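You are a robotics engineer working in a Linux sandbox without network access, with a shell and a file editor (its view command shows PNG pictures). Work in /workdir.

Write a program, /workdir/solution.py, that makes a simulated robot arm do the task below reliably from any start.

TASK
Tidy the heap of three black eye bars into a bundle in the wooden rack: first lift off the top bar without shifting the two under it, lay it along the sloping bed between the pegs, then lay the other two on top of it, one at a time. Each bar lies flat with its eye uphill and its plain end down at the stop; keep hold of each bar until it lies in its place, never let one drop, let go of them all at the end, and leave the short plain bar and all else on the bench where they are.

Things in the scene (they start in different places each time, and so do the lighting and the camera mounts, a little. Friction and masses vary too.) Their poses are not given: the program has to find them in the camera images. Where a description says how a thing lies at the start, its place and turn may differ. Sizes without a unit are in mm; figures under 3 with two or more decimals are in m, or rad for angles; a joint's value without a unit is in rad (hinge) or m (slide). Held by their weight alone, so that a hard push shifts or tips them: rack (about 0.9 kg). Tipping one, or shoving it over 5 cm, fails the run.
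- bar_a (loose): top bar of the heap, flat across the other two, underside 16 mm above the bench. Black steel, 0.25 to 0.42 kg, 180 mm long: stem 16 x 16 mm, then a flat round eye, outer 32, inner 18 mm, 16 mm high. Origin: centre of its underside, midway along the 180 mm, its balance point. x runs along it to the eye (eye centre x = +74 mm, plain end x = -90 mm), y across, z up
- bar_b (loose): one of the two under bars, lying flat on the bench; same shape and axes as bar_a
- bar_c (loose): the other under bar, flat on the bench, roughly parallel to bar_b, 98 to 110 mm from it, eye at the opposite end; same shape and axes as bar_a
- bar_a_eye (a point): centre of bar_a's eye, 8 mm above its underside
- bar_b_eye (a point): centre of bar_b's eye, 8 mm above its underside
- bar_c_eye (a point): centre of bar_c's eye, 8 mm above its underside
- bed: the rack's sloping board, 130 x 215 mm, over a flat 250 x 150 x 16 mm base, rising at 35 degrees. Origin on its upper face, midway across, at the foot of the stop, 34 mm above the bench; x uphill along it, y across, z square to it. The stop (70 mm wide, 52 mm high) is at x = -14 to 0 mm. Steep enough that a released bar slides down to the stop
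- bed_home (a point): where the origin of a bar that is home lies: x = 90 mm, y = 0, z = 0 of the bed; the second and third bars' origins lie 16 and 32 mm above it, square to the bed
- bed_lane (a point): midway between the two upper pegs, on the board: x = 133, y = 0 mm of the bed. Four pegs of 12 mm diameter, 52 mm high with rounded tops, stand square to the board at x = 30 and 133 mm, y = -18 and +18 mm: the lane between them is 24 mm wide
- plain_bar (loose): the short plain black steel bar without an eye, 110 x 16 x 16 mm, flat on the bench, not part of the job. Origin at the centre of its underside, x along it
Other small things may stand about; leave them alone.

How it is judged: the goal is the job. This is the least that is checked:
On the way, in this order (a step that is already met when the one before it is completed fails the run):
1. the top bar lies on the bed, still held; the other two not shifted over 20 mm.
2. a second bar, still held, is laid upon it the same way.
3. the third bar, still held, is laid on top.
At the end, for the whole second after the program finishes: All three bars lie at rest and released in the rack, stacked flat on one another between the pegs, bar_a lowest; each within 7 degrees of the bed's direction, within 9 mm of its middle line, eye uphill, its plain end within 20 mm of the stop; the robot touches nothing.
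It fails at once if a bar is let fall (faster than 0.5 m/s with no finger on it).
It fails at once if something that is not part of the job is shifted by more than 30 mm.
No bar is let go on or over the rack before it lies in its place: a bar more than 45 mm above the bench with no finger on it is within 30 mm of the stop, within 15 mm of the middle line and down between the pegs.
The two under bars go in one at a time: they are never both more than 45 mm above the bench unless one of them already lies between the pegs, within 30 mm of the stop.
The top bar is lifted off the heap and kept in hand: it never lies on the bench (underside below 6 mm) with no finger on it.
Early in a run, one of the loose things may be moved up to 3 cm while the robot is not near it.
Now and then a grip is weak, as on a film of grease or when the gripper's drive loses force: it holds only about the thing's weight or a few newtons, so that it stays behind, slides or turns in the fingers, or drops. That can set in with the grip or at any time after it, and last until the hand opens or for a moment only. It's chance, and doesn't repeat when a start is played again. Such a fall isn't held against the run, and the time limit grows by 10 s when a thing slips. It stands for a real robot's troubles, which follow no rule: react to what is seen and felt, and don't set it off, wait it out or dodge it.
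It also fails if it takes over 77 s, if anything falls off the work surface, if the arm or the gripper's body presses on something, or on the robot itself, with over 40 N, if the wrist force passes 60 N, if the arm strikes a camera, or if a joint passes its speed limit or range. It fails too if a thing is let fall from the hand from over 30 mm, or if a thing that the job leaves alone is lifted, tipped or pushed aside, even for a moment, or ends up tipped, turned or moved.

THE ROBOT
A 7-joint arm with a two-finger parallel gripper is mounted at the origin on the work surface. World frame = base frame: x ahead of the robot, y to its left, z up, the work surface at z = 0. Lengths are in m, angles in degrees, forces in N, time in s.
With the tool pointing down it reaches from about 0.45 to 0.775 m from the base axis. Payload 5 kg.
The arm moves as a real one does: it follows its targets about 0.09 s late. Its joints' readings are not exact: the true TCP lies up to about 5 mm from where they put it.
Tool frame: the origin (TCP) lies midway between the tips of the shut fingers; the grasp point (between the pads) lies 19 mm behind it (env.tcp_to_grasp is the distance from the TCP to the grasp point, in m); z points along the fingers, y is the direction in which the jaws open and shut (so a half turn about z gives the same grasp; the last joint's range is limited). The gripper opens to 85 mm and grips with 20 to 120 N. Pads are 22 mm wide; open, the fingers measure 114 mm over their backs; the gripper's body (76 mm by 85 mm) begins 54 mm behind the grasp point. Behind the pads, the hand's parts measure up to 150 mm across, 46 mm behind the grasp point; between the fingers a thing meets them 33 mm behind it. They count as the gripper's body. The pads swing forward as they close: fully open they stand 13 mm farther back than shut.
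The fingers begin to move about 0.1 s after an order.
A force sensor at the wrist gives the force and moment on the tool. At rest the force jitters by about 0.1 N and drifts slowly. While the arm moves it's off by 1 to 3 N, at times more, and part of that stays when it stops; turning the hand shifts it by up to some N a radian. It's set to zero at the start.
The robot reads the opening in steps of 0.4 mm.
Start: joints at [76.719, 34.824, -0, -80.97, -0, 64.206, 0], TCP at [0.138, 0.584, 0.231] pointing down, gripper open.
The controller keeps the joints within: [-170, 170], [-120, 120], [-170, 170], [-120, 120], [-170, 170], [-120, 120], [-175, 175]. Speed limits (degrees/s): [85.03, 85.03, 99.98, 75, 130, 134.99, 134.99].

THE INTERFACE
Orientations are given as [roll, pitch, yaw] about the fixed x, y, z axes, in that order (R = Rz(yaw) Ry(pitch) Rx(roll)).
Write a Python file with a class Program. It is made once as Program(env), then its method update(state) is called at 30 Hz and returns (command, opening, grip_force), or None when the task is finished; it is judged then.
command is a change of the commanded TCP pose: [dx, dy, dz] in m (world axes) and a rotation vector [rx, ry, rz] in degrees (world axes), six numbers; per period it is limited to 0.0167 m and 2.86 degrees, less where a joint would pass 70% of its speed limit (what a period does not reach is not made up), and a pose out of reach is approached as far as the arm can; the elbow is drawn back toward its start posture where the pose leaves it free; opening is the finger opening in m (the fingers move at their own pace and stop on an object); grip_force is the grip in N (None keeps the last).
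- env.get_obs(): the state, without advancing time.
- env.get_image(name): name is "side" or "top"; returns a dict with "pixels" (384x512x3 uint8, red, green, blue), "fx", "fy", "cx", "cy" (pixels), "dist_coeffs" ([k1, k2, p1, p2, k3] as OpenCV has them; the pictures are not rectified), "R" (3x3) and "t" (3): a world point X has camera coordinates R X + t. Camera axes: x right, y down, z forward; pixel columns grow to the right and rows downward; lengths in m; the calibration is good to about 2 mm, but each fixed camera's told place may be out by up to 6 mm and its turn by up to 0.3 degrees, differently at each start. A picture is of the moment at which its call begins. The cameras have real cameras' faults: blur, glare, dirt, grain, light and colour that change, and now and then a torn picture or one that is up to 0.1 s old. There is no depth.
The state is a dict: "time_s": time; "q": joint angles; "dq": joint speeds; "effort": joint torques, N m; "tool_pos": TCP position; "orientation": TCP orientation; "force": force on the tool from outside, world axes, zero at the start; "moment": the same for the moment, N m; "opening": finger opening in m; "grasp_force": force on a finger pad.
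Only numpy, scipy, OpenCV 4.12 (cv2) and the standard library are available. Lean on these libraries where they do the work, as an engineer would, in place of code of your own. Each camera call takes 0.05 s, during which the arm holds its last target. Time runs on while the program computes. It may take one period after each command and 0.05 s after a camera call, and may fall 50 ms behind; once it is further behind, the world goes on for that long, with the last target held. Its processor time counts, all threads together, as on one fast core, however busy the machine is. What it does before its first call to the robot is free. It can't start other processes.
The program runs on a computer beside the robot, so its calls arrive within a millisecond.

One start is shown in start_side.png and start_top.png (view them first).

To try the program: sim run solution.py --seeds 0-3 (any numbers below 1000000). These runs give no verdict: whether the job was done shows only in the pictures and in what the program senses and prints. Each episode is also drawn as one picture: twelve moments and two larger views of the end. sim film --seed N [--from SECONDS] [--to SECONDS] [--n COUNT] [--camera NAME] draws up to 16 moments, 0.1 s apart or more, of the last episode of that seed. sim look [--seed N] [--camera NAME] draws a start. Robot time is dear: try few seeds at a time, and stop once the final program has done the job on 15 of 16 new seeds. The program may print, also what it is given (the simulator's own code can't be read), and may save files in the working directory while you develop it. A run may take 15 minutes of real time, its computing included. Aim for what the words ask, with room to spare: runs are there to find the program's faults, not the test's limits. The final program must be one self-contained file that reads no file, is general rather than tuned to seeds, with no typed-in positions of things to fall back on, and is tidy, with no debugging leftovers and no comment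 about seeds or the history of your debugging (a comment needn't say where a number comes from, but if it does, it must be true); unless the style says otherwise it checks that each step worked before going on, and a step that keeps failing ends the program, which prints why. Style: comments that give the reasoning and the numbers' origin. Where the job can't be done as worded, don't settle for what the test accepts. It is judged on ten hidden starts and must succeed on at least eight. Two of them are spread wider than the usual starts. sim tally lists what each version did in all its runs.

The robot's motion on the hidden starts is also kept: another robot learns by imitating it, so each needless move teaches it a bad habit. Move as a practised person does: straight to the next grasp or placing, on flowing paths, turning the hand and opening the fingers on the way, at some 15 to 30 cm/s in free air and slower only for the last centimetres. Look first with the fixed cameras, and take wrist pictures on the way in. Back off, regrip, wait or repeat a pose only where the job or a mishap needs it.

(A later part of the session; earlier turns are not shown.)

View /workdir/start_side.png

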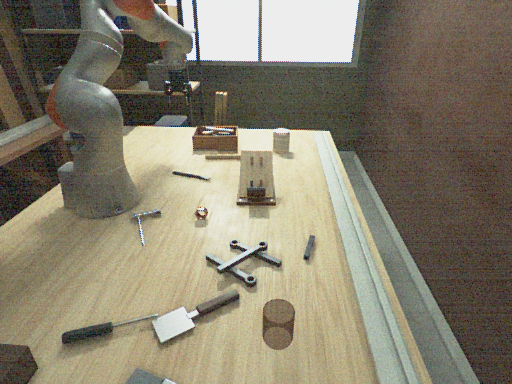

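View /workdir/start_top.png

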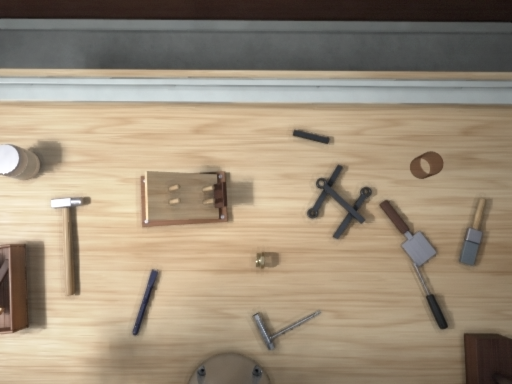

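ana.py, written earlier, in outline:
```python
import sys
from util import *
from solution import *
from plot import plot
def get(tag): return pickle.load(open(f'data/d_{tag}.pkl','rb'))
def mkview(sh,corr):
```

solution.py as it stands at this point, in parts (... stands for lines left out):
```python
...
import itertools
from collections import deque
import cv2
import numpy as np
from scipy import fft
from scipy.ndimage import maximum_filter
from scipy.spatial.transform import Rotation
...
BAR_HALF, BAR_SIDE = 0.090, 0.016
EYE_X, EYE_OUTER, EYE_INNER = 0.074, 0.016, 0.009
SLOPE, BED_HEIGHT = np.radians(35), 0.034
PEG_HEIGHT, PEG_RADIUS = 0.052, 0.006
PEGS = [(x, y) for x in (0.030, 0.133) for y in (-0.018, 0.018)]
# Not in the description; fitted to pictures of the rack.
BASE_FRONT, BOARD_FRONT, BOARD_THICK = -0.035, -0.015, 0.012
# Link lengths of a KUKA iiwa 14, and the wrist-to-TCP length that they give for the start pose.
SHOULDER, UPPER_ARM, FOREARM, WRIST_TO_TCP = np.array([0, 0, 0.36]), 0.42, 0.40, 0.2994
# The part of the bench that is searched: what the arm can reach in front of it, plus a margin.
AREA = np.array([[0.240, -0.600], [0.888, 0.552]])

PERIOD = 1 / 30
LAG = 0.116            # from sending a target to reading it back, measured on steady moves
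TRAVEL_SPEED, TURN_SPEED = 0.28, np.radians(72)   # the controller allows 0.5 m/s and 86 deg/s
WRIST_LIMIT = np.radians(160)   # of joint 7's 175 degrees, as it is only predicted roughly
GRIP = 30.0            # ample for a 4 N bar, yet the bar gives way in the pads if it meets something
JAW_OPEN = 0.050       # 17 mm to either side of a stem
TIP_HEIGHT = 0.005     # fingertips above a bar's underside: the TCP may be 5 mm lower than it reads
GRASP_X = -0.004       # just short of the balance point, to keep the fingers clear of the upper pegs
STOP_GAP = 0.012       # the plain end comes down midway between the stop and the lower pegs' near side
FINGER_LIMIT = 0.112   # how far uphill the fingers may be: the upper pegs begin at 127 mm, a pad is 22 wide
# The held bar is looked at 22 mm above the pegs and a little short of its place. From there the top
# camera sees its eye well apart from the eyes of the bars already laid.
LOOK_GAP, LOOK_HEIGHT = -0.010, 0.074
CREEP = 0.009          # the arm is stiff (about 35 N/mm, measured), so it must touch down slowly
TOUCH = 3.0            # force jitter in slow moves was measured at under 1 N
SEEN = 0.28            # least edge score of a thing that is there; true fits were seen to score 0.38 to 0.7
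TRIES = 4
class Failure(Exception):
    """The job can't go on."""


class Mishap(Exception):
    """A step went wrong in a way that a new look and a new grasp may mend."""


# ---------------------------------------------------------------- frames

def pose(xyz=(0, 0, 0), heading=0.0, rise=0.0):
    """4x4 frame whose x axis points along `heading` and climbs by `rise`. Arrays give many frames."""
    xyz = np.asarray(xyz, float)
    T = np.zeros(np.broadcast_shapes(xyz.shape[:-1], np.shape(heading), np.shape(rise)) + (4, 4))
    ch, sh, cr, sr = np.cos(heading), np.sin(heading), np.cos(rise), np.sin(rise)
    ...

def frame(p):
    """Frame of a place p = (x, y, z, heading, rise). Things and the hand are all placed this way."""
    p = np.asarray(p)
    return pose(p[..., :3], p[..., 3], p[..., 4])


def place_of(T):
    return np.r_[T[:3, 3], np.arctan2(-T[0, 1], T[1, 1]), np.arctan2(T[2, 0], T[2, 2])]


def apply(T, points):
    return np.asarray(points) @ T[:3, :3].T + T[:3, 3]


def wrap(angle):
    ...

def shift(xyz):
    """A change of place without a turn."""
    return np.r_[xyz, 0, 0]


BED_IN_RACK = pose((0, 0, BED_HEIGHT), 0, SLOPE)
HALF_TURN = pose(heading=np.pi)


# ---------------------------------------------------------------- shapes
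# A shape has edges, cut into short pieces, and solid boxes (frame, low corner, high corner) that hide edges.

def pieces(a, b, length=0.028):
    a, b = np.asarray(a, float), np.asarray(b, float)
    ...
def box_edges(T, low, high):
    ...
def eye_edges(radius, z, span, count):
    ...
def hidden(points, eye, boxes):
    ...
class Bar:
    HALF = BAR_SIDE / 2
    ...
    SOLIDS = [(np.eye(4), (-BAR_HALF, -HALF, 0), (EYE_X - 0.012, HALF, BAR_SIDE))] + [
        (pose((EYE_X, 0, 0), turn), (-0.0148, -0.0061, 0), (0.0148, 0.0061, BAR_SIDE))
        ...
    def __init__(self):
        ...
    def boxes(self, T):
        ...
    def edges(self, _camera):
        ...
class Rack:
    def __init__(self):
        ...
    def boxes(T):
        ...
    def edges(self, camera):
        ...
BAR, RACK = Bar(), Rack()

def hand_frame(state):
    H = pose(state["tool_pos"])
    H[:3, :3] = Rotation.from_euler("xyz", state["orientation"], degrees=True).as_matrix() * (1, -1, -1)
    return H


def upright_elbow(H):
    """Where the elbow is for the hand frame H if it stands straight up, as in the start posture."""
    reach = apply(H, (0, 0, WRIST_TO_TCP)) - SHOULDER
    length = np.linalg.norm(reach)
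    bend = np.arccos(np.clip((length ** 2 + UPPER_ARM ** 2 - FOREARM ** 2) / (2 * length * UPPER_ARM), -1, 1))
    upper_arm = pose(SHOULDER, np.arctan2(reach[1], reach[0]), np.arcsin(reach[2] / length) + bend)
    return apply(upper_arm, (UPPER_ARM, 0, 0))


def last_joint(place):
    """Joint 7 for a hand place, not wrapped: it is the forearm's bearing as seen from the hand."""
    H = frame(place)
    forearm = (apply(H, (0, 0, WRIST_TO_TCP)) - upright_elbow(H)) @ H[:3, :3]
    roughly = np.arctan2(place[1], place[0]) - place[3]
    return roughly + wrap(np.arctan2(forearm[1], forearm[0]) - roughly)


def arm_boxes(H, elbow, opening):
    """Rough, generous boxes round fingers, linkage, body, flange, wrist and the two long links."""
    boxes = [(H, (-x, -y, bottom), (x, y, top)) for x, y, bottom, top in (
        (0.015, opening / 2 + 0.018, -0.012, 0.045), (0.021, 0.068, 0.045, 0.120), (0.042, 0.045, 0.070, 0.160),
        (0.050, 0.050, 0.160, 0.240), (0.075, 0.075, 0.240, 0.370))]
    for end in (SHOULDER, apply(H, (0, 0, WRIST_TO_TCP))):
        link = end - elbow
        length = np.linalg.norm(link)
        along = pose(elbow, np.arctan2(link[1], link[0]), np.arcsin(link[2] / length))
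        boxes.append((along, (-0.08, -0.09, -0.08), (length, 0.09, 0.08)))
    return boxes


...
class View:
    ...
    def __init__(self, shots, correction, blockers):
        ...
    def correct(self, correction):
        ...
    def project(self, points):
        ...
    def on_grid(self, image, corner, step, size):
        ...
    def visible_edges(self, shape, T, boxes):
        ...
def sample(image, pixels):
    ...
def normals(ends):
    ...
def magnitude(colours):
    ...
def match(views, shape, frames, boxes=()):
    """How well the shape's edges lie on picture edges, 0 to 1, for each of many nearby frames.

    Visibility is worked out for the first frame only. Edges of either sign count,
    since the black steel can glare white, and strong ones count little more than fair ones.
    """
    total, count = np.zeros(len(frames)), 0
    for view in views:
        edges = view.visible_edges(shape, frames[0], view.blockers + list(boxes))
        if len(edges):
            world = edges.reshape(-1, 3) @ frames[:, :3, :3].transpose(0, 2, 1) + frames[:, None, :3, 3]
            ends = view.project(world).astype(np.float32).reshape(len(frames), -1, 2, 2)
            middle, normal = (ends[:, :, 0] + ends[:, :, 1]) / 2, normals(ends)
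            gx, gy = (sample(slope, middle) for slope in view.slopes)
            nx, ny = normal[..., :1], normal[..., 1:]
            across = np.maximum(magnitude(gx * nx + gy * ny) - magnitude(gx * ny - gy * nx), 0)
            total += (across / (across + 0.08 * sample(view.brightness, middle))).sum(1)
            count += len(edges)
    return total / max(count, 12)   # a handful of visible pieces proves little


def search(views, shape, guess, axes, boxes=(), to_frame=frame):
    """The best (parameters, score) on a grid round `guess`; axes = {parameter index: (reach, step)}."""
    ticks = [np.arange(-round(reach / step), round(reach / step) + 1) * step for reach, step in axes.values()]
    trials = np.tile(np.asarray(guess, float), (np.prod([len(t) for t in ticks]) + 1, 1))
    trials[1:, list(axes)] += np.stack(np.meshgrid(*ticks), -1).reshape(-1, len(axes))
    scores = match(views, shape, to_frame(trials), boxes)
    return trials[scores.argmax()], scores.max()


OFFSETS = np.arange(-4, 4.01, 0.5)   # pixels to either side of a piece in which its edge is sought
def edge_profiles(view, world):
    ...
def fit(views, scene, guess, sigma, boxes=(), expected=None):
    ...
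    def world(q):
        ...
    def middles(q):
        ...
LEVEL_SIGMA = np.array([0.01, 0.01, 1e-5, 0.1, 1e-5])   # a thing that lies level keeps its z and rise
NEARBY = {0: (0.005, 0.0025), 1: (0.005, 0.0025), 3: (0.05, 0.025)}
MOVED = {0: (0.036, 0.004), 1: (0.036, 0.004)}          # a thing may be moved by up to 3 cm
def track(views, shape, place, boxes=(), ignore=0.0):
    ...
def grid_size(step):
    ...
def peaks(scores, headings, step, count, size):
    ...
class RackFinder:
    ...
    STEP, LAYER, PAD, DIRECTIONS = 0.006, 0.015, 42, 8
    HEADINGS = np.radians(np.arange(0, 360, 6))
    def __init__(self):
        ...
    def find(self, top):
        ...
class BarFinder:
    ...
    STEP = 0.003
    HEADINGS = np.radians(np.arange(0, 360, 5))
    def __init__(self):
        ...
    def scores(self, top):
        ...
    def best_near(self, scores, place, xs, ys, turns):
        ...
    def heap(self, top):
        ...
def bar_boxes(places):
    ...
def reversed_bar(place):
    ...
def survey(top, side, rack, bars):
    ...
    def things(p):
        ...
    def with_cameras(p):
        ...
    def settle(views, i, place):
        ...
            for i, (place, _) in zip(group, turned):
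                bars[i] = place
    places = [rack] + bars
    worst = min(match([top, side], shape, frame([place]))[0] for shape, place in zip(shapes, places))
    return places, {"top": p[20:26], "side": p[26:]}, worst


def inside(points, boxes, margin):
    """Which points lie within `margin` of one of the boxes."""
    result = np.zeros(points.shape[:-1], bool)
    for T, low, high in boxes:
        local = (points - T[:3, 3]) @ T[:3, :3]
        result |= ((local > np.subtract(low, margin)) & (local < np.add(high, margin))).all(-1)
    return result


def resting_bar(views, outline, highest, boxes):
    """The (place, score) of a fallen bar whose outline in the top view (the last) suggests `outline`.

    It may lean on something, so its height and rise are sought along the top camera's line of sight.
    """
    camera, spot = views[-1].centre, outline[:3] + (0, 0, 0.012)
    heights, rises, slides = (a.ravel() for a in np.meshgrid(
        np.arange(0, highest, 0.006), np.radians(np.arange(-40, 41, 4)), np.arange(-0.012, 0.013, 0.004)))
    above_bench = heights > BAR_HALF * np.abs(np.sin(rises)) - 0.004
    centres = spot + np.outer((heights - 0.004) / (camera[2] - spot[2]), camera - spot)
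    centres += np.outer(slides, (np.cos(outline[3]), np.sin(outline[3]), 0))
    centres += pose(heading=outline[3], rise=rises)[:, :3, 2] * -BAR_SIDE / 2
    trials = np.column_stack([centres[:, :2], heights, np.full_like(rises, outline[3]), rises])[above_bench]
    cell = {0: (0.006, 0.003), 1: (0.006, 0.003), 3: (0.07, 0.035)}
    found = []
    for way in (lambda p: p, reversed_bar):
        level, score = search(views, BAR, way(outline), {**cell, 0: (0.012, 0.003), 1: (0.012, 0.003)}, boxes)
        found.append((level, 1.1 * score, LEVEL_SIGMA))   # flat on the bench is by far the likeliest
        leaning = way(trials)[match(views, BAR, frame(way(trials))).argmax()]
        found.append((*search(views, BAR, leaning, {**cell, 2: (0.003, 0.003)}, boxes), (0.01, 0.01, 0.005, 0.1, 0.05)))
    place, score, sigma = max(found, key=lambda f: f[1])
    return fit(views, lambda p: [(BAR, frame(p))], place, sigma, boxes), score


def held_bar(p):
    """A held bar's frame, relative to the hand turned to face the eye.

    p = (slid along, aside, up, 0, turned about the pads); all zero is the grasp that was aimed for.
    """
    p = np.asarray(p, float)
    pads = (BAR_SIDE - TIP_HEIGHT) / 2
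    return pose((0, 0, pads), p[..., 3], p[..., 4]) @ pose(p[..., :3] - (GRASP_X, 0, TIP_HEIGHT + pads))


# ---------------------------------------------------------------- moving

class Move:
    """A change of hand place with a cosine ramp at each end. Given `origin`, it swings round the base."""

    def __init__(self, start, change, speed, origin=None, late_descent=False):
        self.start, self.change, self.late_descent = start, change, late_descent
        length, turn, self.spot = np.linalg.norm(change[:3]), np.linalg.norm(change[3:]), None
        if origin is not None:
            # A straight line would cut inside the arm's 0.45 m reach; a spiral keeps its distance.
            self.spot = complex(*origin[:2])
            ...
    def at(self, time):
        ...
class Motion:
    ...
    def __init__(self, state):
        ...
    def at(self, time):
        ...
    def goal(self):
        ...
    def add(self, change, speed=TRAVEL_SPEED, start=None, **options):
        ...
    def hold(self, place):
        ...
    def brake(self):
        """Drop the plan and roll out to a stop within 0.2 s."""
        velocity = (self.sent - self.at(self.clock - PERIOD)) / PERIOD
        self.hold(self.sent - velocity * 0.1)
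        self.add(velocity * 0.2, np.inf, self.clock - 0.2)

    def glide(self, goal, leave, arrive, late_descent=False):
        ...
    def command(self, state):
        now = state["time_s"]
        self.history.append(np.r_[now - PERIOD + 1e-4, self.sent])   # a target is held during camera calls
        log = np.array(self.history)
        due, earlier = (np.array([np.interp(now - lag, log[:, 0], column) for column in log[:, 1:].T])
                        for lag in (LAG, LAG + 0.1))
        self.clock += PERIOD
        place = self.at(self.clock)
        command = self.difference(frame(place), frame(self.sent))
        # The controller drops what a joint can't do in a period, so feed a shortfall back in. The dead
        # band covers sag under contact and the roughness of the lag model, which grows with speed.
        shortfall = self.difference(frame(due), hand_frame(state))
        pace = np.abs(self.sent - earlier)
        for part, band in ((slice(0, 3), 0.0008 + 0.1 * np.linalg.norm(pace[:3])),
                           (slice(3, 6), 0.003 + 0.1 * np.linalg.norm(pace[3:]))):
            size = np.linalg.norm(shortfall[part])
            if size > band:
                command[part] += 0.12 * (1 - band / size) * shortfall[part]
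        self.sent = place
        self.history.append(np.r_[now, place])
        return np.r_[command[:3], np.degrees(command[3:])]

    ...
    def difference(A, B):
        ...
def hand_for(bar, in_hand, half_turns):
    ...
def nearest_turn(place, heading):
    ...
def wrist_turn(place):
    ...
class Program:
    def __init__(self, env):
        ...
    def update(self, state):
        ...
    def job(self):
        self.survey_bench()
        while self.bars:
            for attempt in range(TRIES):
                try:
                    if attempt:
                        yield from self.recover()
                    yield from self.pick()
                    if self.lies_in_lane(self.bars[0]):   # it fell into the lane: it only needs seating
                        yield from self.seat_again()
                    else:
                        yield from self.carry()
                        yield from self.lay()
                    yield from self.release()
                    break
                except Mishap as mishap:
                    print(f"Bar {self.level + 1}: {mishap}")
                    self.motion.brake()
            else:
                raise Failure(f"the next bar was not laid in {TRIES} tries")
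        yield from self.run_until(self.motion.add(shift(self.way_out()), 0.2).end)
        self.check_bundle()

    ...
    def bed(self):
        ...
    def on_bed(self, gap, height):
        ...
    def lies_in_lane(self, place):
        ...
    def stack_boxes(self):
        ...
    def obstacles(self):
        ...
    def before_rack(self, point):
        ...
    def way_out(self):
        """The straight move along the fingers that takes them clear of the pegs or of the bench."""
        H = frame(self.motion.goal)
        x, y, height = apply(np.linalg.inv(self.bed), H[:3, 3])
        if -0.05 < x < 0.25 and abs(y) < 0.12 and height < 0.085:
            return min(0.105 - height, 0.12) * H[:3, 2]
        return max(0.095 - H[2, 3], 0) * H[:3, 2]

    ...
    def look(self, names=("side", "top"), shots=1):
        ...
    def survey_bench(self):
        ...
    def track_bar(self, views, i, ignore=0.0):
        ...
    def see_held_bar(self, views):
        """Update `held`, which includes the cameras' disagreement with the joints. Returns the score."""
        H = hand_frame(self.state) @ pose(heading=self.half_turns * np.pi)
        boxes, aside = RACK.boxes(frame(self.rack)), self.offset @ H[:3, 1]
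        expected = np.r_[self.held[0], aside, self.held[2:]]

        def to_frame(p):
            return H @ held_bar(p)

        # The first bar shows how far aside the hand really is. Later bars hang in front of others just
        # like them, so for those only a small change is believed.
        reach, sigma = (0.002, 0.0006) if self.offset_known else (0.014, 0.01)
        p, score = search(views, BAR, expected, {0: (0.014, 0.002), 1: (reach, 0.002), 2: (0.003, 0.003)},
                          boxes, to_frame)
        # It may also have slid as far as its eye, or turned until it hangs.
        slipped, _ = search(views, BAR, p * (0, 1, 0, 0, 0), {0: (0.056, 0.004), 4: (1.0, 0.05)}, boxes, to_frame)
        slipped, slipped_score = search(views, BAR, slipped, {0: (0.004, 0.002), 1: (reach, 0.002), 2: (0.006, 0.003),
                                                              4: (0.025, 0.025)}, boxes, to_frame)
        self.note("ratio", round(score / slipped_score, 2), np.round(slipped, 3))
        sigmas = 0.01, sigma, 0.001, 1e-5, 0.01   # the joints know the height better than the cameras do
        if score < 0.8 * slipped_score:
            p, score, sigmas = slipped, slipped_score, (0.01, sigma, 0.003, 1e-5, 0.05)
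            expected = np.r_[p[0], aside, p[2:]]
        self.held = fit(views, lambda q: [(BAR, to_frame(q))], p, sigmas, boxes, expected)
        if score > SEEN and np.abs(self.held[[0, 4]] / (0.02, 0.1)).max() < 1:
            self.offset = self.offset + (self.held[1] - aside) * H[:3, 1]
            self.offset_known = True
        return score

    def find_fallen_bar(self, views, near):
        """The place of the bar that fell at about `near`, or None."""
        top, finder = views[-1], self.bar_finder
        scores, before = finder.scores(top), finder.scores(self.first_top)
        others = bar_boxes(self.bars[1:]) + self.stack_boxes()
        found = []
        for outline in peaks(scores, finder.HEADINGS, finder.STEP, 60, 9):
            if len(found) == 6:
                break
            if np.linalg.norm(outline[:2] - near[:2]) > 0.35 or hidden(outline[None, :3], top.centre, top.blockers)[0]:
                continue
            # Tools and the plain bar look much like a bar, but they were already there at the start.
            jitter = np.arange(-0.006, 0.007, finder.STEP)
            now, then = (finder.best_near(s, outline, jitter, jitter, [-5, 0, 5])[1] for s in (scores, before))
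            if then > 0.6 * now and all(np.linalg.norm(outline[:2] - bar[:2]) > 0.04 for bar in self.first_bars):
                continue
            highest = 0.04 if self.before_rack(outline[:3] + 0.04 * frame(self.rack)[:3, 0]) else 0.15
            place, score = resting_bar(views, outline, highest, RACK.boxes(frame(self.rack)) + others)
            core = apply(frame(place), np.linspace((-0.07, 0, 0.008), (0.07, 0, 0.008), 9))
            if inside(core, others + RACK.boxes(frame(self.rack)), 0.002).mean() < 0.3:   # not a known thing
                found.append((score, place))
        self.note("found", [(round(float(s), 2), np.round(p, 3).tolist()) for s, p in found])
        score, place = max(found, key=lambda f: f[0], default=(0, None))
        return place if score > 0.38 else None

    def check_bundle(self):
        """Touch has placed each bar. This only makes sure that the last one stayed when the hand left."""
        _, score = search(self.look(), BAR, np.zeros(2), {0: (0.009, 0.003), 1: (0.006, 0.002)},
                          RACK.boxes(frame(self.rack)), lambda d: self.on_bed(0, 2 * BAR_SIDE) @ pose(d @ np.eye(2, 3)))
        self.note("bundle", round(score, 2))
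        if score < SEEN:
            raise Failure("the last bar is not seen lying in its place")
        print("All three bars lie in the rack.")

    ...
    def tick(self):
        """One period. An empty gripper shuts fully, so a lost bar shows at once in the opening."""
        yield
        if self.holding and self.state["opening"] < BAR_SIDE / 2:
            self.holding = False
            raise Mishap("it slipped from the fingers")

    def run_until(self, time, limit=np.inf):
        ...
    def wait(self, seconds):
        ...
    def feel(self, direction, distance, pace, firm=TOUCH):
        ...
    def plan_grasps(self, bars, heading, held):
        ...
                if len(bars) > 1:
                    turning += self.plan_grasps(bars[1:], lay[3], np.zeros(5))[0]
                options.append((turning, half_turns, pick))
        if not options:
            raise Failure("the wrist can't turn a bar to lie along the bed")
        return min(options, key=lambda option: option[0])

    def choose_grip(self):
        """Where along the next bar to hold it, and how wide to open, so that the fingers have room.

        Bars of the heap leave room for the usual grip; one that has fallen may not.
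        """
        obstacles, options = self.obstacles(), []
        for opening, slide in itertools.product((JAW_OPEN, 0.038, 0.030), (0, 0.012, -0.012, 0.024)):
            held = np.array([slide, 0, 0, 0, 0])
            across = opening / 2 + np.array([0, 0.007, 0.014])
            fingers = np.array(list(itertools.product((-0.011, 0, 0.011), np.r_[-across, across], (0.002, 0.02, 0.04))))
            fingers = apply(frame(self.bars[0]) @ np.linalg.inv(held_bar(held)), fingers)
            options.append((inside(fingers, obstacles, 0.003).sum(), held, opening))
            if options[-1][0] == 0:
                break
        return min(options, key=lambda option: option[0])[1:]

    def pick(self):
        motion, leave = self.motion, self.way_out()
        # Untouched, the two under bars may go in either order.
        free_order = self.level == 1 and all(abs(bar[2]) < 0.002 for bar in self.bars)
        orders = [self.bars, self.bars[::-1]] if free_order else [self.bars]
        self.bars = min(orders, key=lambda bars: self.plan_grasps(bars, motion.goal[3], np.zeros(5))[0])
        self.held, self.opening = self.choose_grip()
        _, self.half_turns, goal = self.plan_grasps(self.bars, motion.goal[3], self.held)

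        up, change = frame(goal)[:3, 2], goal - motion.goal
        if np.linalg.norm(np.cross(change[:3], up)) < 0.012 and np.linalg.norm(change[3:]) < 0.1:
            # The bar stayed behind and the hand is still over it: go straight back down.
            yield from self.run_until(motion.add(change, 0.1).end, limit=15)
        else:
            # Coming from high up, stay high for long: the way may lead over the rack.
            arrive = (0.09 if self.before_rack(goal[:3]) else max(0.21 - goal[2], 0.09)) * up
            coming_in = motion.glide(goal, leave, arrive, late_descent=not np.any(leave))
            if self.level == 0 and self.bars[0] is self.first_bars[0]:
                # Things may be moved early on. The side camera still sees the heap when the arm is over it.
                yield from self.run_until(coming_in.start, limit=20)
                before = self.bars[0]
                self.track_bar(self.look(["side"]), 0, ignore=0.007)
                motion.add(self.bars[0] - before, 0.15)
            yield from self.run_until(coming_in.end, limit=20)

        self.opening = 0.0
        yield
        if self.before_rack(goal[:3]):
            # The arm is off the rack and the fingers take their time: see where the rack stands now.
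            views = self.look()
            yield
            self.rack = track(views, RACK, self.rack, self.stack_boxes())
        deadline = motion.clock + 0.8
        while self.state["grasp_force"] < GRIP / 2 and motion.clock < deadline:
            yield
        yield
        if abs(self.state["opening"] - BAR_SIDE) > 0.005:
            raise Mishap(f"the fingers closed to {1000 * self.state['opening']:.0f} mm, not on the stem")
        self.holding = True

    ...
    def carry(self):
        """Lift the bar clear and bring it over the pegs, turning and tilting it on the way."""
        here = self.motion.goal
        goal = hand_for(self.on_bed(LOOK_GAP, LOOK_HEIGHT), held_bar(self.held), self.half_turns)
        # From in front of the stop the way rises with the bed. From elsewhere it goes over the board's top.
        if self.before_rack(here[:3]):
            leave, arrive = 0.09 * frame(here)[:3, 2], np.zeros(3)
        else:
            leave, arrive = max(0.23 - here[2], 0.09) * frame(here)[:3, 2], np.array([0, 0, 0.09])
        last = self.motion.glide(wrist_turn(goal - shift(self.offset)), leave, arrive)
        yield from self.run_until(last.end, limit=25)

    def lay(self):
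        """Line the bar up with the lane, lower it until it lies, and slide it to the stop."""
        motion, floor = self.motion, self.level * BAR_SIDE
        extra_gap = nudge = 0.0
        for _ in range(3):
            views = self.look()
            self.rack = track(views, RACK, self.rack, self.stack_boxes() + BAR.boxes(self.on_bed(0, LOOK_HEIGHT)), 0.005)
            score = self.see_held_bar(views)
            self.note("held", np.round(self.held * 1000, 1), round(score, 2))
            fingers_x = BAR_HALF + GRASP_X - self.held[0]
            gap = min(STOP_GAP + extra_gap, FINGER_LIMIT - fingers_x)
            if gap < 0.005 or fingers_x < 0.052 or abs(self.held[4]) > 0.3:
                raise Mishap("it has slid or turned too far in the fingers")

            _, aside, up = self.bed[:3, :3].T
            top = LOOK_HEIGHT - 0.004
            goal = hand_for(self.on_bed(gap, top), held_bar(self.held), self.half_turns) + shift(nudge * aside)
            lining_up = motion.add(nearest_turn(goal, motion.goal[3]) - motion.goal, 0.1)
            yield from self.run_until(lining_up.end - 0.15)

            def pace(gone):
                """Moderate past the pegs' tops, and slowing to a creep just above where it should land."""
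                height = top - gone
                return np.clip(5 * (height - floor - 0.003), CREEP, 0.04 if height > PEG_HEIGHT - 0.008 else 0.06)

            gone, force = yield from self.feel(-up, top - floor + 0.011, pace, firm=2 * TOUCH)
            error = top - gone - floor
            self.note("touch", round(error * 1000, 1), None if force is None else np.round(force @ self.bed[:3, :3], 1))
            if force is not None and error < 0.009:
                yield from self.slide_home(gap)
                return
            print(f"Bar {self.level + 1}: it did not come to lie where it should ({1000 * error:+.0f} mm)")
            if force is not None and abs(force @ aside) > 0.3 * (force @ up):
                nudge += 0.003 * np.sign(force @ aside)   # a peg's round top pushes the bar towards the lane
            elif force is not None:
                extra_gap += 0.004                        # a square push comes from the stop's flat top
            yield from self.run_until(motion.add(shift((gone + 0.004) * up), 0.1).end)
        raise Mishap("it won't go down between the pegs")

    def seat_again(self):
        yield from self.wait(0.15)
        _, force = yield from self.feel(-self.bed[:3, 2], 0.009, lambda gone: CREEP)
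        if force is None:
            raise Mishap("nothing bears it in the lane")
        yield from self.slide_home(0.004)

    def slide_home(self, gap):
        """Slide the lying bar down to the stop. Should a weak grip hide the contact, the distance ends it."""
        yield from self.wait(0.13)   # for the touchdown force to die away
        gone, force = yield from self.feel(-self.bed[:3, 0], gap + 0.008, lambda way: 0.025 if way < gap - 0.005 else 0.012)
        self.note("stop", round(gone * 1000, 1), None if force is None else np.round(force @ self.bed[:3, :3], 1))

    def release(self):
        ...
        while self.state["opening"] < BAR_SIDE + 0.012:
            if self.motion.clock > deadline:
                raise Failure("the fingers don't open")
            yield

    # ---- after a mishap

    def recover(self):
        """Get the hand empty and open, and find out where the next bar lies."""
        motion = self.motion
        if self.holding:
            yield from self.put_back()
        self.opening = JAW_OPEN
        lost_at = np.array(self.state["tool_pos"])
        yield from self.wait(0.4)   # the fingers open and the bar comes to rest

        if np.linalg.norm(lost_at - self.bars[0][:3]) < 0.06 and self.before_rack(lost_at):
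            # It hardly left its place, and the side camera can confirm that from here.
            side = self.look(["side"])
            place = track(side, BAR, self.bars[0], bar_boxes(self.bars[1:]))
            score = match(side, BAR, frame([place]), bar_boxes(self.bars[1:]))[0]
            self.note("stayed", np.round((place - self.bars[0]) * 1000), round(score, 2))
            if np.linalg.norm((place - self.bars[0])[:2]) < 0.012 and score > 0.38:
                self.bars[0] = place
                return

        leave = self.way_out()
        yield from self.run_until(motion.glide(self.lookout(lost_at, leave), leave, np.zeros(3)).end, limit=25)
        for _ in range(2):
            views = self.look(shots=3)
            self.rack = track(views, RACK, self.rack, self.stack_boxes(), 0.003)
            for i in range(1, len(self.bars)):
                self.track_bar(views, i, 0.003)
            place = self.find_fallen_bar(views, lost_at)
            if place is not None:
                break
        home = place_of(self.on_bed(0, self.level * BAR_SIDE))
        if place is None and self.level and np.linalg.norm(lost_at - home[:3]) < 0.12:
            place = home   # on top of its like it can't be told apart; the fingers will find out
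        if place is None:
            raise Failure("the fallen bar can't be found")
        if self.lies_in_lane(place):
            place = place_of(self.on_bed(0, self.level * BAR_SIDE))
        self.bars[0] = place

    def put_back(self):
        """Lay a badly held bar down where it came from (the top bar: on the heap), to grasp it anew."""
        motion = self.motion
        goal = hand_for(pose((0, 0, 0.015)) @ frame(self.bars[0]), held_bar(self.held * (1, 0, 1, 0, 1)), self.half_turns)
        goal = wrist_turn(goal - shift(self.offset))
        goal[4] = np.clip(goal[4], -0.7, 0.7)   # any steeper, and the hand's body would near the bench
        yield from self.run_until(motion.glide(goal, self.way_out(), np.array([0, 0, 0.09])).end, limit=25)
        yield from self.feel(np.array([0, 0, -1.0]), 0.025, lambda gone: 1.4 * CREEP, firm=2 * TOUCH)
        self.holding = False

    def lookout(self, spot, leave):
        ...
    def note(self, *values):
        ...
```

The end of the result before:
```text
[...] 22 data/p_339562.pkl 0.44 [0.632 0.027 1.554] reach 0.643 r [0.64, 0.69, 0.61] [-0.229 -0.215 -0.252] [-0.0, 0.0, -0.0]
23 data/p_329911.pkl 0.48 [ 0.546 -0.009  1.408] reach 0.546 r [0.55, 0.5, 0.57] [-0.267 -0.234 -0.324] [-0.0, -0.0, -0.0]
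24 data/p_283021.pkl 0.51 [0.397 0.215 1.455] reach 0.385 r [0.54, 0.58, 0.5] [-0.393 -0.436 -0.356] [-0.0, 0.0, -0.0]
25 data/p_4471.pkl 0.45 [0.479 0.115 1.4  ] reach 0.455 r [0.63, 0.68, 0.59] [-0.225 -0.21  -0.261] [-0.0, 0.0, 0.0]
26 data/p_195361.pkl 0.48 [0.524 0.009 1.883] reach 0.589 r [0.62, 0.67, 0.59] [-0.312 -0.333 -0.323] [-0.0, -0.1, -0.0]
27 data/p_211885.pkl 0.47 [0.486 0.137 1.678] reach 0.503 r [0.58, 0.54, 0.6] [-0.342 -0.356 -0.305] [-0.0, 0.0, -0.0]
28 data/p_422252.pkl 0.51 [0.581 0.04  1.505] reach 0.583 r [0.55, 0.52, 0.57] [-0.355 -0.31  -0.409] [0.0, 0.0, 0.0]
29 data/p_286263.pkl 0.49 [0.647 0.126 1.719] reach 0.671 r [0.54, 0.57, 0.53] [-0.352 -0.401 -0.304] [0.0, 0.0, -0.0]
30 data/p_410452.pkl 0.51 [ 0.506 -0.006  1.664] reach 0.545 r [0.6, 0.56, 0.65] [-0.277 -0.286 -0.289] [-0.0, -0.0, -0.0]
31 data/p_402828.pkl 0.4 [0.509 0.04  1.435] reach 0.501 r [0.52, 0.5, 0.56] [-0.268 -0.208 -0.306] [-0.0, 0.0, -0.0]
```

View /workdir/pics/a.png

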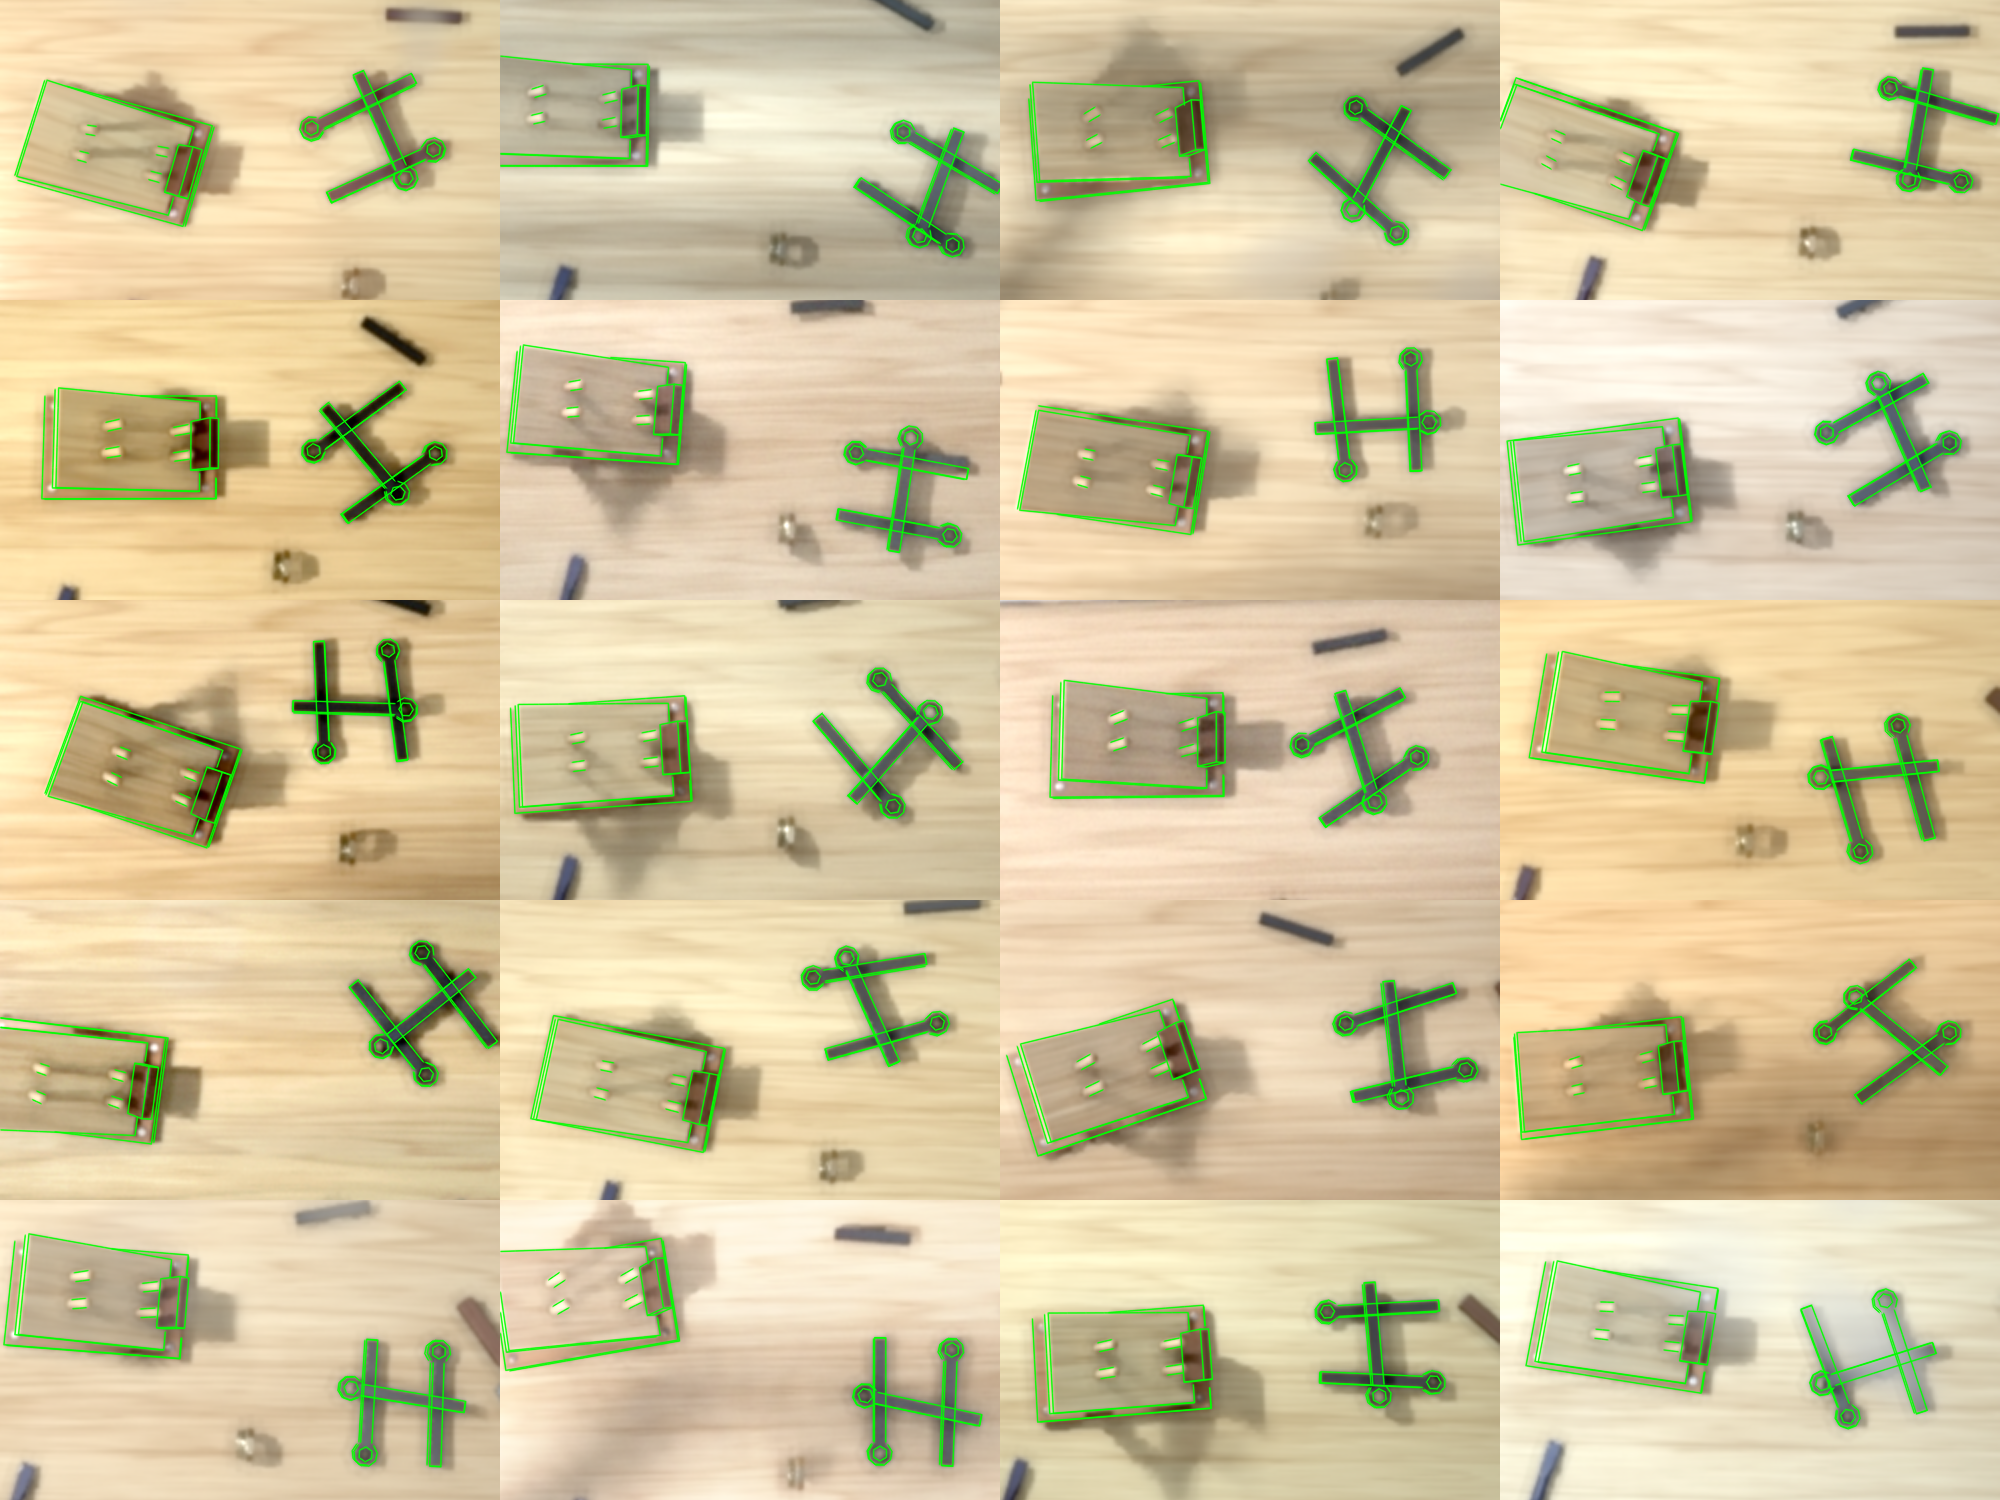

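```bash
cd /workdir; python3 - <<'E'
s=open('solution.py').read()
def rep(a,b):
    global s
    assert s.count(a)==1,(a,s.count(a)); s=s.replace(a,b)
def between(a,b,new):
    global s
    i=s.index(a); j=s.index(b,i); s=s[:i]+new+s[j:]
rep('''# The part of the bench''','''# Shoulder-to-wrist distances that the elbow allows: 0.411 at its 120 degree limit, 0.82 when straight.
NEAREST, FARTHEST = 0.414, 0.800
# The part of the bench''')
rep('''# ---------------------------------------------------------------- frames''','''class Slip(Mishap):
    """The bar has left the fingers."""


# ---------------------------------------------------------------- frames''')
rep('''def place_of(T):
    return np.r_[T[:3, 3], np.arctan2(-T[0, 1], T[1, 1]), np.arctan2(T[2, 0], T[2, 2])]''','''def place_of(T):
    angles = np.arctan2(-T[..., 0, 1], T[..., 1, 1]), np.arctan2(T[..., 2, 0], T[..., 2, 2])
    return np.concatenate([T[..., :3, 3], np.stack(angles, -1)], -1)''')
rep("HALF_TURN = pose(heading=np.pi)\n","")
rep('''def upright_elbow(H):
    """Where the elbow is for the hand frame H if it stands straight up, as in the start posture."""
    reach = apply(H, (0, 0, WRIST_TO_TCP)) - SHOULDER
''','''def wrist(H):
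    return apply(H, (0, 0, WRIST_TO_TCP))


def spare_reach(place):
    """How far the wrist is inside the arm's reach for a hand place; negative if it is outside."""
    distance = np.linalg.norm(wrist(frame(place)) - SHOULDER)
    return min(distance - NEAREST, FARTHEST - distance)


def upright_elbow(H):
    """Where the elbow is for the hand frame H if it stands straight up, as in the start posture."""
    reach = wrist(H) - SHOULDER
''')
rep("(apply(H, (0, 0, WRIST_TO_TCP)) - upright_elbow(H))","(wrist(H) - upright_elbow(H))")
rep("(SHOULDER, apply(H, (0, 0, WRIST_TO_TCP)))","(SHOULDER, wrist(H))")
between("        if len(edges):\n            world = edges.reshape","def search(",'''        count += len(edges)
        for first in range(0, len(frames) if len(edges) else 0, 128):   # small batches stay in the cache
            batch = frames[first:first + 128]
            world = edges.reshape(-1, 3) @ batch[:, :3, :3].transpose(0, 2, 1) + batch[:, None, :3, 3]
            ends = view.project(world).astype(np.float32).reshape(len(batch), -1, 2, 2)
            middle, normal = (ends[:, :, 0] + ends[:, :, 1]) / 2, normals(ends)
            gx, gy = (sample(slope, middle) for slope in view.slopes)
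            nx, ny = normal[..., :1], normal[..., 1:]
            across = np.maximum(magnitude(gx * nx + gy * ny) - magnitude(gx * ny - gy * nx), 0)
            total[first:first + 128] += (across / (across + 0.08 * sample(view.brightness, middle))).sum(1)
    return total / max(count, 12)   # a handful of visible pieces proves little


''')
between("def inside(points","def held_bar(p)",'''def inside(points, boxes, margin):
    """Which points lie within `margin` of one of the boxes."""
    flat = points.reshape(-1, 3).T
    result = np.zeros(flat.shape[1], bool)
    for T, low, high in boxes:
        half = np.subtract(high, low) / 2
        local = np.abs(T[:3, :3].T @ (flat - apply(T, low + half)[:, None]))
        result |= (local < half[:, None] + margin).all(0)
    return result.reshape(points.shape[:-1])


def can_rest(places, obstacles):
    """Which bar places cut through nothing and are borne on both sides of the balance point."""
    x = np.linspace(-0.086, 0.086, 13)
    T = frame(places)
    underside = T[:, None, :3, 3] + x[:, None] * T[:, None, :3, 0]
    core = underside + BAR_SIDE / 2 * T[:, None, :3, 2]
    free = ~(inside(core, obstacles, -0.002) | (underside[..., 2] < -0.005)).any(1)
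    borne = inside(underside, obstacles, 0.006) | (underside[..., 2] < 0.006)
    near_bench = borne.any(1) & (places[:, 2] < 0.02)   # one end may lie on some small thing that isn't modelled
    return free & (near_bench | borne[:, x <= 0].any(1) & borne[:, x >= 0].any(1))


def best_rest(views, places, obstacles):
    """The best-matching (score, place) among the bar places that could be at rest, refined."""
    places = places[can_rest(places, obstacles)]
    if len(places) == 0:
        return 0.0, None
    place = places[match(views, BAR, frame(places)).argmax()]
    place, _ = search(views, BAR, place, {0: (0.006, 0.003), 1: (0.006, 0.003), 3: (0.07, 0.035)}, obstacles)
    place = fit(views, lambda p: [(BAR, frame(p))], place, (0.01, 0.01, 0.003, 0.1, 0.03), obstacles)
    if not can_rest(place[None], obstacles)[0]:
        return 0.0, None
    return match(views, BAR, frame([place]), obstacles)[0], place


def places_behind(outline, camera, highest):
    """Bar places, level or leaning, that show this outline to the top camera (one way round)."""
    heights = np.arange(0, highest, 0.008)
    low, high, slide = (a.ravel() for a in np.meshgrid(heights, heights, np.arange(-0.012, 0.013, 0.004)))
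    plain, eye = (end + np.outer((z + BAR_SIDE - end[2]) / (camera[2] - end[2]), camera - end) for end, z in
                  zip(apply(frame(outline), [(-BAR_HALF, 0, 0.020), (BAR_HALF, 0, 0.020)]), (low, high)))
    rise = np.arcsin(np.clip((high - low) / (2 * BAR_HALF), -1, 1))
    top_face = pose((plain + eye) / 2, np.arctan2(*(eye - plain).T[1::-1]), rise)
    places = place_of(top_face @ pose(np.outer(slide, (1, 0, 0)) - (0, 0, BAR_SIDE)))
    return places[np.abs(rise) < np.radians(42)]


''')
rep('''# ---------------------------------------------------------------- moving
''','''def leaning_grip(lean, slide):
    """held_bar() parameters for a hand that leans towards the eye and holds `slide` nearer the plain end.

    Leaning fingers need more room from the upper pegs, and the corner of a 22 mm pad dips.
    """
    return np.array([slide + FINGER_RISE * np.tan(lean), 0, -0.010 * np.sin(lean), 0, lean])


# ---------------------------------------------------------------- moving
''')
rep('''# The held bar is looked at 22''','''FINGER_RISE = 0.035    # how much of a finger is down among the pegs, above the middle of its grip
# The held bar is looked at 22''')
rep('''        place = self.at(self.clock)
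''','''        place = self.at(self.clock)
        # A tilted hand that turns can swing the wrist too near the shoulder on the way: give way outwards.
        reach = wrist(frame(place)) - SHOULDER
        place[:2] += max(NEAREST - 0.002 - np.linalg.norm(reach), 0) * reach[:2] / np.linalg.norm(reach[:2])
''')
rep("velocity = (self.sent - self.at(self.clock - PERIOD)) / PERIOD","velocity = (self.at(self.clock) - self.at(self.clock - PERIOD)) / PERIOD")
between("            for attempt in range(TRIES):","                    yield from self.pick()",'''            trouble = None
            for _ in range(TRIES):
                try:
                    if trouble:
                        yield from self.recover(trouble)
''')
rep('''                    self.motion.brake()
''','''                    self.motion.brake()
                    trouble = mishap
''')
rep("return min(0.105 - height, 0.12)","return min(0.100 - height, 0.12)")
between("        self.held = fit(views, lambda q","    def check_bundle",'''        self.held = fit(views, lambda q: [(BAR, to_frame(q))], p, sigmas, boxes, expected)
        return score

    def find_fallen_bar(self, views, near):
        """The place of the bar that fell at about `near`, or None."""
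        top, finder, obstacles = views[-1], self.bar_finder, self.obstacles()
        scores, before = finder.scores(top), finder.scores(self.first_top)
        jitter, found = np.arange(-0.006, 0.007, finder.STEP), []
        for outline in peaks(scores, finder.HEADINGS, finder.STEP, 60, 9):
            if np.linalg.norm(outline[:2] - near[:2]) > 0.35 or hidden(outline[None, :3], top.centre, top.blockers)[0]:
                continue
            # Tools and the plain bar look much like a bar, but they were already there at the start.
            now, then = (finder.best_near(s, outline, jitter, jitter, [-5, 0, 5])[1] for s in (scores, before))
            if then > 0.6 * now and all(np.linalg.norm(outline[:2] - bar[:2]) > 0.04 for bar in self.first_bars):
                continue
            highest = 0.045 if self.before_rack(outline[:3] + 0.04 * frame(self.rack)[:3, 0]) else 0.18
            found += [best_rest(views, places_behind(way, top.centre, highest), obstacles)
                      for way in (outline, reversed_bar(outline))]
            if len(found) == 10 or max(score for score, _ in found) > 0.55:
                break
        if not self.before_rack(near + 0.03 * frame(self.rack)[:3, 0]):
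            # In the lane it has no outline of its own. It lies flat there, or with an end on the stop or pegs.
            # The bars below it lend it their edges, so this counts for less.
            heights = np.arange(self.level * BAR_SIDE, PEG_HEIGHT + 0.003, 0.004)
            gap, plain, eye = (a.ravel() for a in np.meshgrid(np.arange(-0.028, 0.005, 0.004), heights, heights))
            in_lane = pose(np.column_stack([BAR_HALF + gap, 0 * gap, (plain + eye) / 2]), 0, (eye - plain) / (2 * BAR_HALF))
            score, place = best_rest(views, place_of(self.bed @ in_lane), obstacles)
            found.append((score * (0.9 if self.level else 1), place))
        self.note("found", [(round(float(s), 2), np.round(p, 3).tolist()) for s, p in found if s])
        score, place = max(found, key=lambda f: f[0], default=(0, None))
        return place if score > SEEN else None

''')
rep('raise Mishap("it slipped from','raise Slip("it slipped from')
between("    def choose_grip","            across = opening",'''    def choose_lean(self):
        """How far the hand must lean on the next bar for the wrist to stay in reach at both ends.

        Over a rack near the base, a hand square to the bed would need the elbow past its limit.
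        """
        # Until it has been seen again during the first grasp, the rack may yet be moved by 3 cm.
        margin, options = 0.004 if self.level else 0.03, []
        for lean in np.radians([0, 8, 16, 24]):
            pick, *lay = (spare_reach(hand_for(bar, held_bar(leaning_grip(lean, 0)), 0)) for bar in (
                frame(self.bars[0]), self.on_bed(LOOK_GAP, LOOK_HEIGHT), self.on_bed(0, self.level * BAR_SIDE)))
            if pick > 0 and min(lay) > margin:
                return lean
            options.append((min(pick, *lay), lean))
        return max(options)[1]

    def choose_grip(self):
        """How to hold the next bar, and how wide to open, so that the fingers have room.

        Bars of the heap leave room for the usual grip; one that has fallen may not.
        """
        obstacles, lean, options = self.obstacles(), self.choose_lean(), []
        slides = (0, 0.012, -0.012) if lean else (0, 0.012, -0.012, 0.024)
        for opening, slide in itertools.product((JAW_OPEN, 0.038, 0.030), slides):
            held = leaning_grip(lean, slide)
''')
rep('''        up, change = frame(goal)[:3, 2], goal - motion.goal
        if np.linalg.norm(np.cross(change[:3], up)) < 0.012 and np.linalg.norm(change[3:]) < 0.1:''','''        up, change = frame(self.bars[0])[:3, 2], goal - motion.goal
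        along, aside, _ = np.abs(change[:3] @ frame(self.bars[0])[:3, :3])
        if along < 0.025 and aside < 0.012 and np.linalg.norm(change[3:]) < 0.15:''')
rep("# The bar stayed behind and the hand is still over it","# The hand is still over the bar that it lost")
between("        # From in front of the stop the way rises","        last = self.motion.glide",'''        up, lane = frame(self.bars[0])[:3, 2], place_of(np.linalg.inv(self.bed) @ frame(self.bars[0]))
        if self.before_rack(here[:3]):                       # the way rises with the bed
            leave, arrive = 0.09 * up, np.zeros(3)
        elif abs(lane[1]) < 0.008 and abs(lane[3]) < 0.1:    # it fell between the pegs, but not flat
            leave, arrive = 0.03 * up, np.zeros(3)
        else:                                                # the way may lead over the board's top
            leave, arrive = max(0.23 - here[2], 0.09) * up, np.array([0, 0, 0.09])
''')
between("            fingers_x = BAR_HALF","                raise Mishap(\"it has slid",'''            # Where along the bed the pads, and the fingers at peg-top height, will be once the bar is home.
            fingers = BAR_HALF + GRASP_X - self.held[0] + np.array([0, FINGER_RISE * np.tan(self.held[4])])
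            gap = min(STOP_GAP + extra_gap, FINGER_LIMIT - fingers.max())
            if gap < 0.005 or fingers.min() < 0.050 or not -0.3 < self.held[4] < 0.55:
''')
between("            error = top - gone - floor","            if force is not None and abs(force @ aside)",'''            yield from self.wait(0.13)   # for the force to die away; a lost weight also feels like a touch
            error = top - gone - floor
            self.note("touch", round(error * 1000, 1), None if force is None else np.round(force @ self.bed[:3, :3], 1))
            # A bar that has slid down the pads lands early, but never as high as on a peg's shoulder.
            if force is not None and error < min(0.013, PEG_HEIGHT - 0.011 - floor):
                self.offset += (self.held[1] - nudge - self.offset @ aside) * aside
                self.offset_known = True
                yield from self.slide_home(gap)
                return
            print(f"Bar {self.level + 1}: it did not come to lie where it should ({1000 * error:+.0f} mm)")
''')
rep('''        yield from self.wait(0.13)   # for the touchdown force to die away
''','')
rep('''            raise Mishap("nothing bears it in the lane")
''','''            raise Mishap("nothing bears it in the lane")
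        yield from self.wait(0.13)
''')
rep("def recover(self):","def recover(self, trouble):")
rep('''        if np.linalg.norm(lost_at - self.bars[0][:3]) < 0.06''','''        home = place_of(self.on_bed(0, self.level * BAR_SIDE))
        x, y, height = apply(np.linalg.inv(self.bed), lost_at)
        if isinstance(trouble, Slip) and 0.04 < x < 0.13 and abs(y) < 0.015 and height < PEG_HEIGHT:
            self.bars[0] = home   # it was already between the pegs and below the stop's top
            return
        if np.linalg.norm(lost_at - self.bars[0][:3]) < 0.06''')
between("        home = place_of(self.on_bed(0, self.level * BAR_SIDE))\n        if place is None and","    def put_back",'''        else:
            raise Failure("the fallen bar can't be found")
        self.bars[0] = home if self.lies_in_lane(place) else place

''')
open('solution.py','w').write(s)
E
cat > t11.py <<'E'
# replay the fallen-bar search on logged recoveries
from ana import *
import time
P=Program(None); P.state={'time_s':0}
for tag in sys.argv[1:]:
    log,shots,corr=get(tag); last=-9
    P.first_top=mkview(shots[1],corr); P.first_bars=log[0][5]
    S=[s for s in shots if s[0].startswith('recover')]
    for a,b in zip(S,S[1:]):
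        if a[1]=='side' and b[1]=='top' and a[2]['time_s']>last+2.5:
            last=a[2]['time_s']; l=[l for l in log if l[1]['time_s']>last+.2]; l=l[0] if l else log[-1]
            near=[l for l in log if l[1]['time_s']<last and l[0].startswith('recover.wait')][-1][1]['tool_pos']
            P.rack,P.bars,P.level=l[4],l[5],3-len(l[5]); t=time.process_time()
            p=P.find_fallen_bar([mkview(a,corr),mkview(b,corr)],near); print('  ->',tag,round(time.process_time()-t,2),None if p is None else (p.round(3).tolist(),P.lies_in_lane(p)))
E
OMP_NUM_THREADS=1 python3 t11.py 337961 36668 396953
cat inj.py - > i2.py <<'E'
FAULTS={283021:[],127153:[(1,'lay.feel',1.0,.02,.25),(2,'lay',.3,.02,.25)],84999:[(0,'lay.feel',.1,.02,.25),(1,'carry',.25,.02,.2)]}
E
ls -l --time-style=full-iso data/p_283021.pkl; sim tally | tail -3
```

```text
0 found [(0.51, [0.554, -0.198, 0.016, -2.339, -0.002]), (0.44, [0.555, -0.197, 0.015, 0.743, 0.016]), (0.35, [0.66, 0.038, 0.008, 1.69, -0.002]), (0.33, [0.654, 0.036, 0.008, -1.306, 0.003]), (0.21, [0.644, 0.127, 0.019, -1.871, -0.224]), (0.25, [0.65, 0.126, 0.017, 1.322, 0.222])]
  -> 337961 0.84 ([0.554, -0.198, 0.016, -2.339, -0.002], False)
0 found [(0.6, [0.596, -0.222, 0.011, 0.612, 0.145]), (0.49, [0.595, -0.223, 0.009, -2.491, -0.142]), (0.43, [0.716, 0.083, 0.099, 1.777, 0.614])]
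  -> 337961 0.21 ([0.596, -0.222, 0.011, 0.612, 0.145], False)
0 found [(0.63, [0.593, 0.039, 0.001, 0.898, -0.003]), (0.52, [0.593, 0.038, 0.001, -2.215, 0.027])]
  -> 36668 0.22 ([0.593, 0.039, 0.001, 0.898, -0.003], False)
0 found [(0.6, [0.549, -0.116, -0.0, 1.224, -0.01]), (0.5, [0.547, -0.118, -0.0, -1.891, 0.02])]
  -> 36668 0.14 ([0.549, -0.116, -0.0, 1.224, -0.01], False)
0 found [(0.56, [0.496, 0.035, 0.002, 2.179, 0.001]), (0.49, [0.495, 0.033, 0.002, -0.929, 0.013]), (0.35, [0.528, 0.186, 0.115, 1.29, 0.505])]
  -> 36668 0.2 ([0.496, 0.035, 0.002, 2.179, 0.001], False)
0 found [(0.32, [0.421, -0.293, 0.01, 1.987, -0.048]), (0.49, [0.465, -0.07, 0.001, 2.66, -0.005]), (0.2, [0.453, 0.024, 0.006, 3.023, -0.01]), (0.12, [0.473, 0.093, 0.096, 1.268, 0.33])]
  -> 396953 0.94 ([0.465, -0.07, 0.001, 2.66, -0.005], False)
0 found [(0.28, [0.479, 0.109, 0.102, -1.929, -0.487]), (0.2, [0.514, 0.115, 0.098, 1.944, 0.622]), (0.14, [0.501, 0.119, 0.15, -1.362, 0.19]), (0.36, [0.478, 0.111, 0.101, 1.261, 0.595])]
  -> 396953 0.55 ([0.478, 0.111, 0.101, 1.261, 0.595], True)
0 found [(0.36, [0.479, 0.115, 0.103, 1.263, 0.697]), (0.2, [0.488, 0.216, 0.136, 1.512, -0.495]), (0.38, [0.531, 0.061, 0.007, 1.252, 0.01]), (0.37, [0.478, 0.111, 0.101, 1.26, 0.595])]
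  -> 396953 0.64 ([0.531, 0.061, 0.007, 1.252, 0.01], False)
0 found [(0.39, [0.479, 0.113, 0.101, 1.265, 0.645]), (0.33, [0.478, 0.108, 0.095, -1.971, -0.656]), (0.19, [0.498, 0.216, 0.137, 1.671, -0.456]), (0.29, [0.414, 0.13, 0.019, -1.896, -0.141]), (0.37, [0.478, 0.111, 0.101, 1.256, 0.596])]
  -> 396953 0.59 ([0.479, 0.113, 0.101, 1.265, 0.645], True)
-rw-r--r-- 1 agent agent 3541762 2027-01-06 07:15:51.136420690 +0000 data/p_283021.pkl
version 6, trial.py: 3 runs, on seeds 9-11; peak wrist force 20 N, highest fall 64 mm, largest shift of a thing to be left alone 0 mm
version 7, reach.py: 1 runs, on seeds 0; peak wrist force 4 N, highest fall 0 mm, largest shift of a thing to be left alone 0 mm
The program as it stands hasn't run.
```

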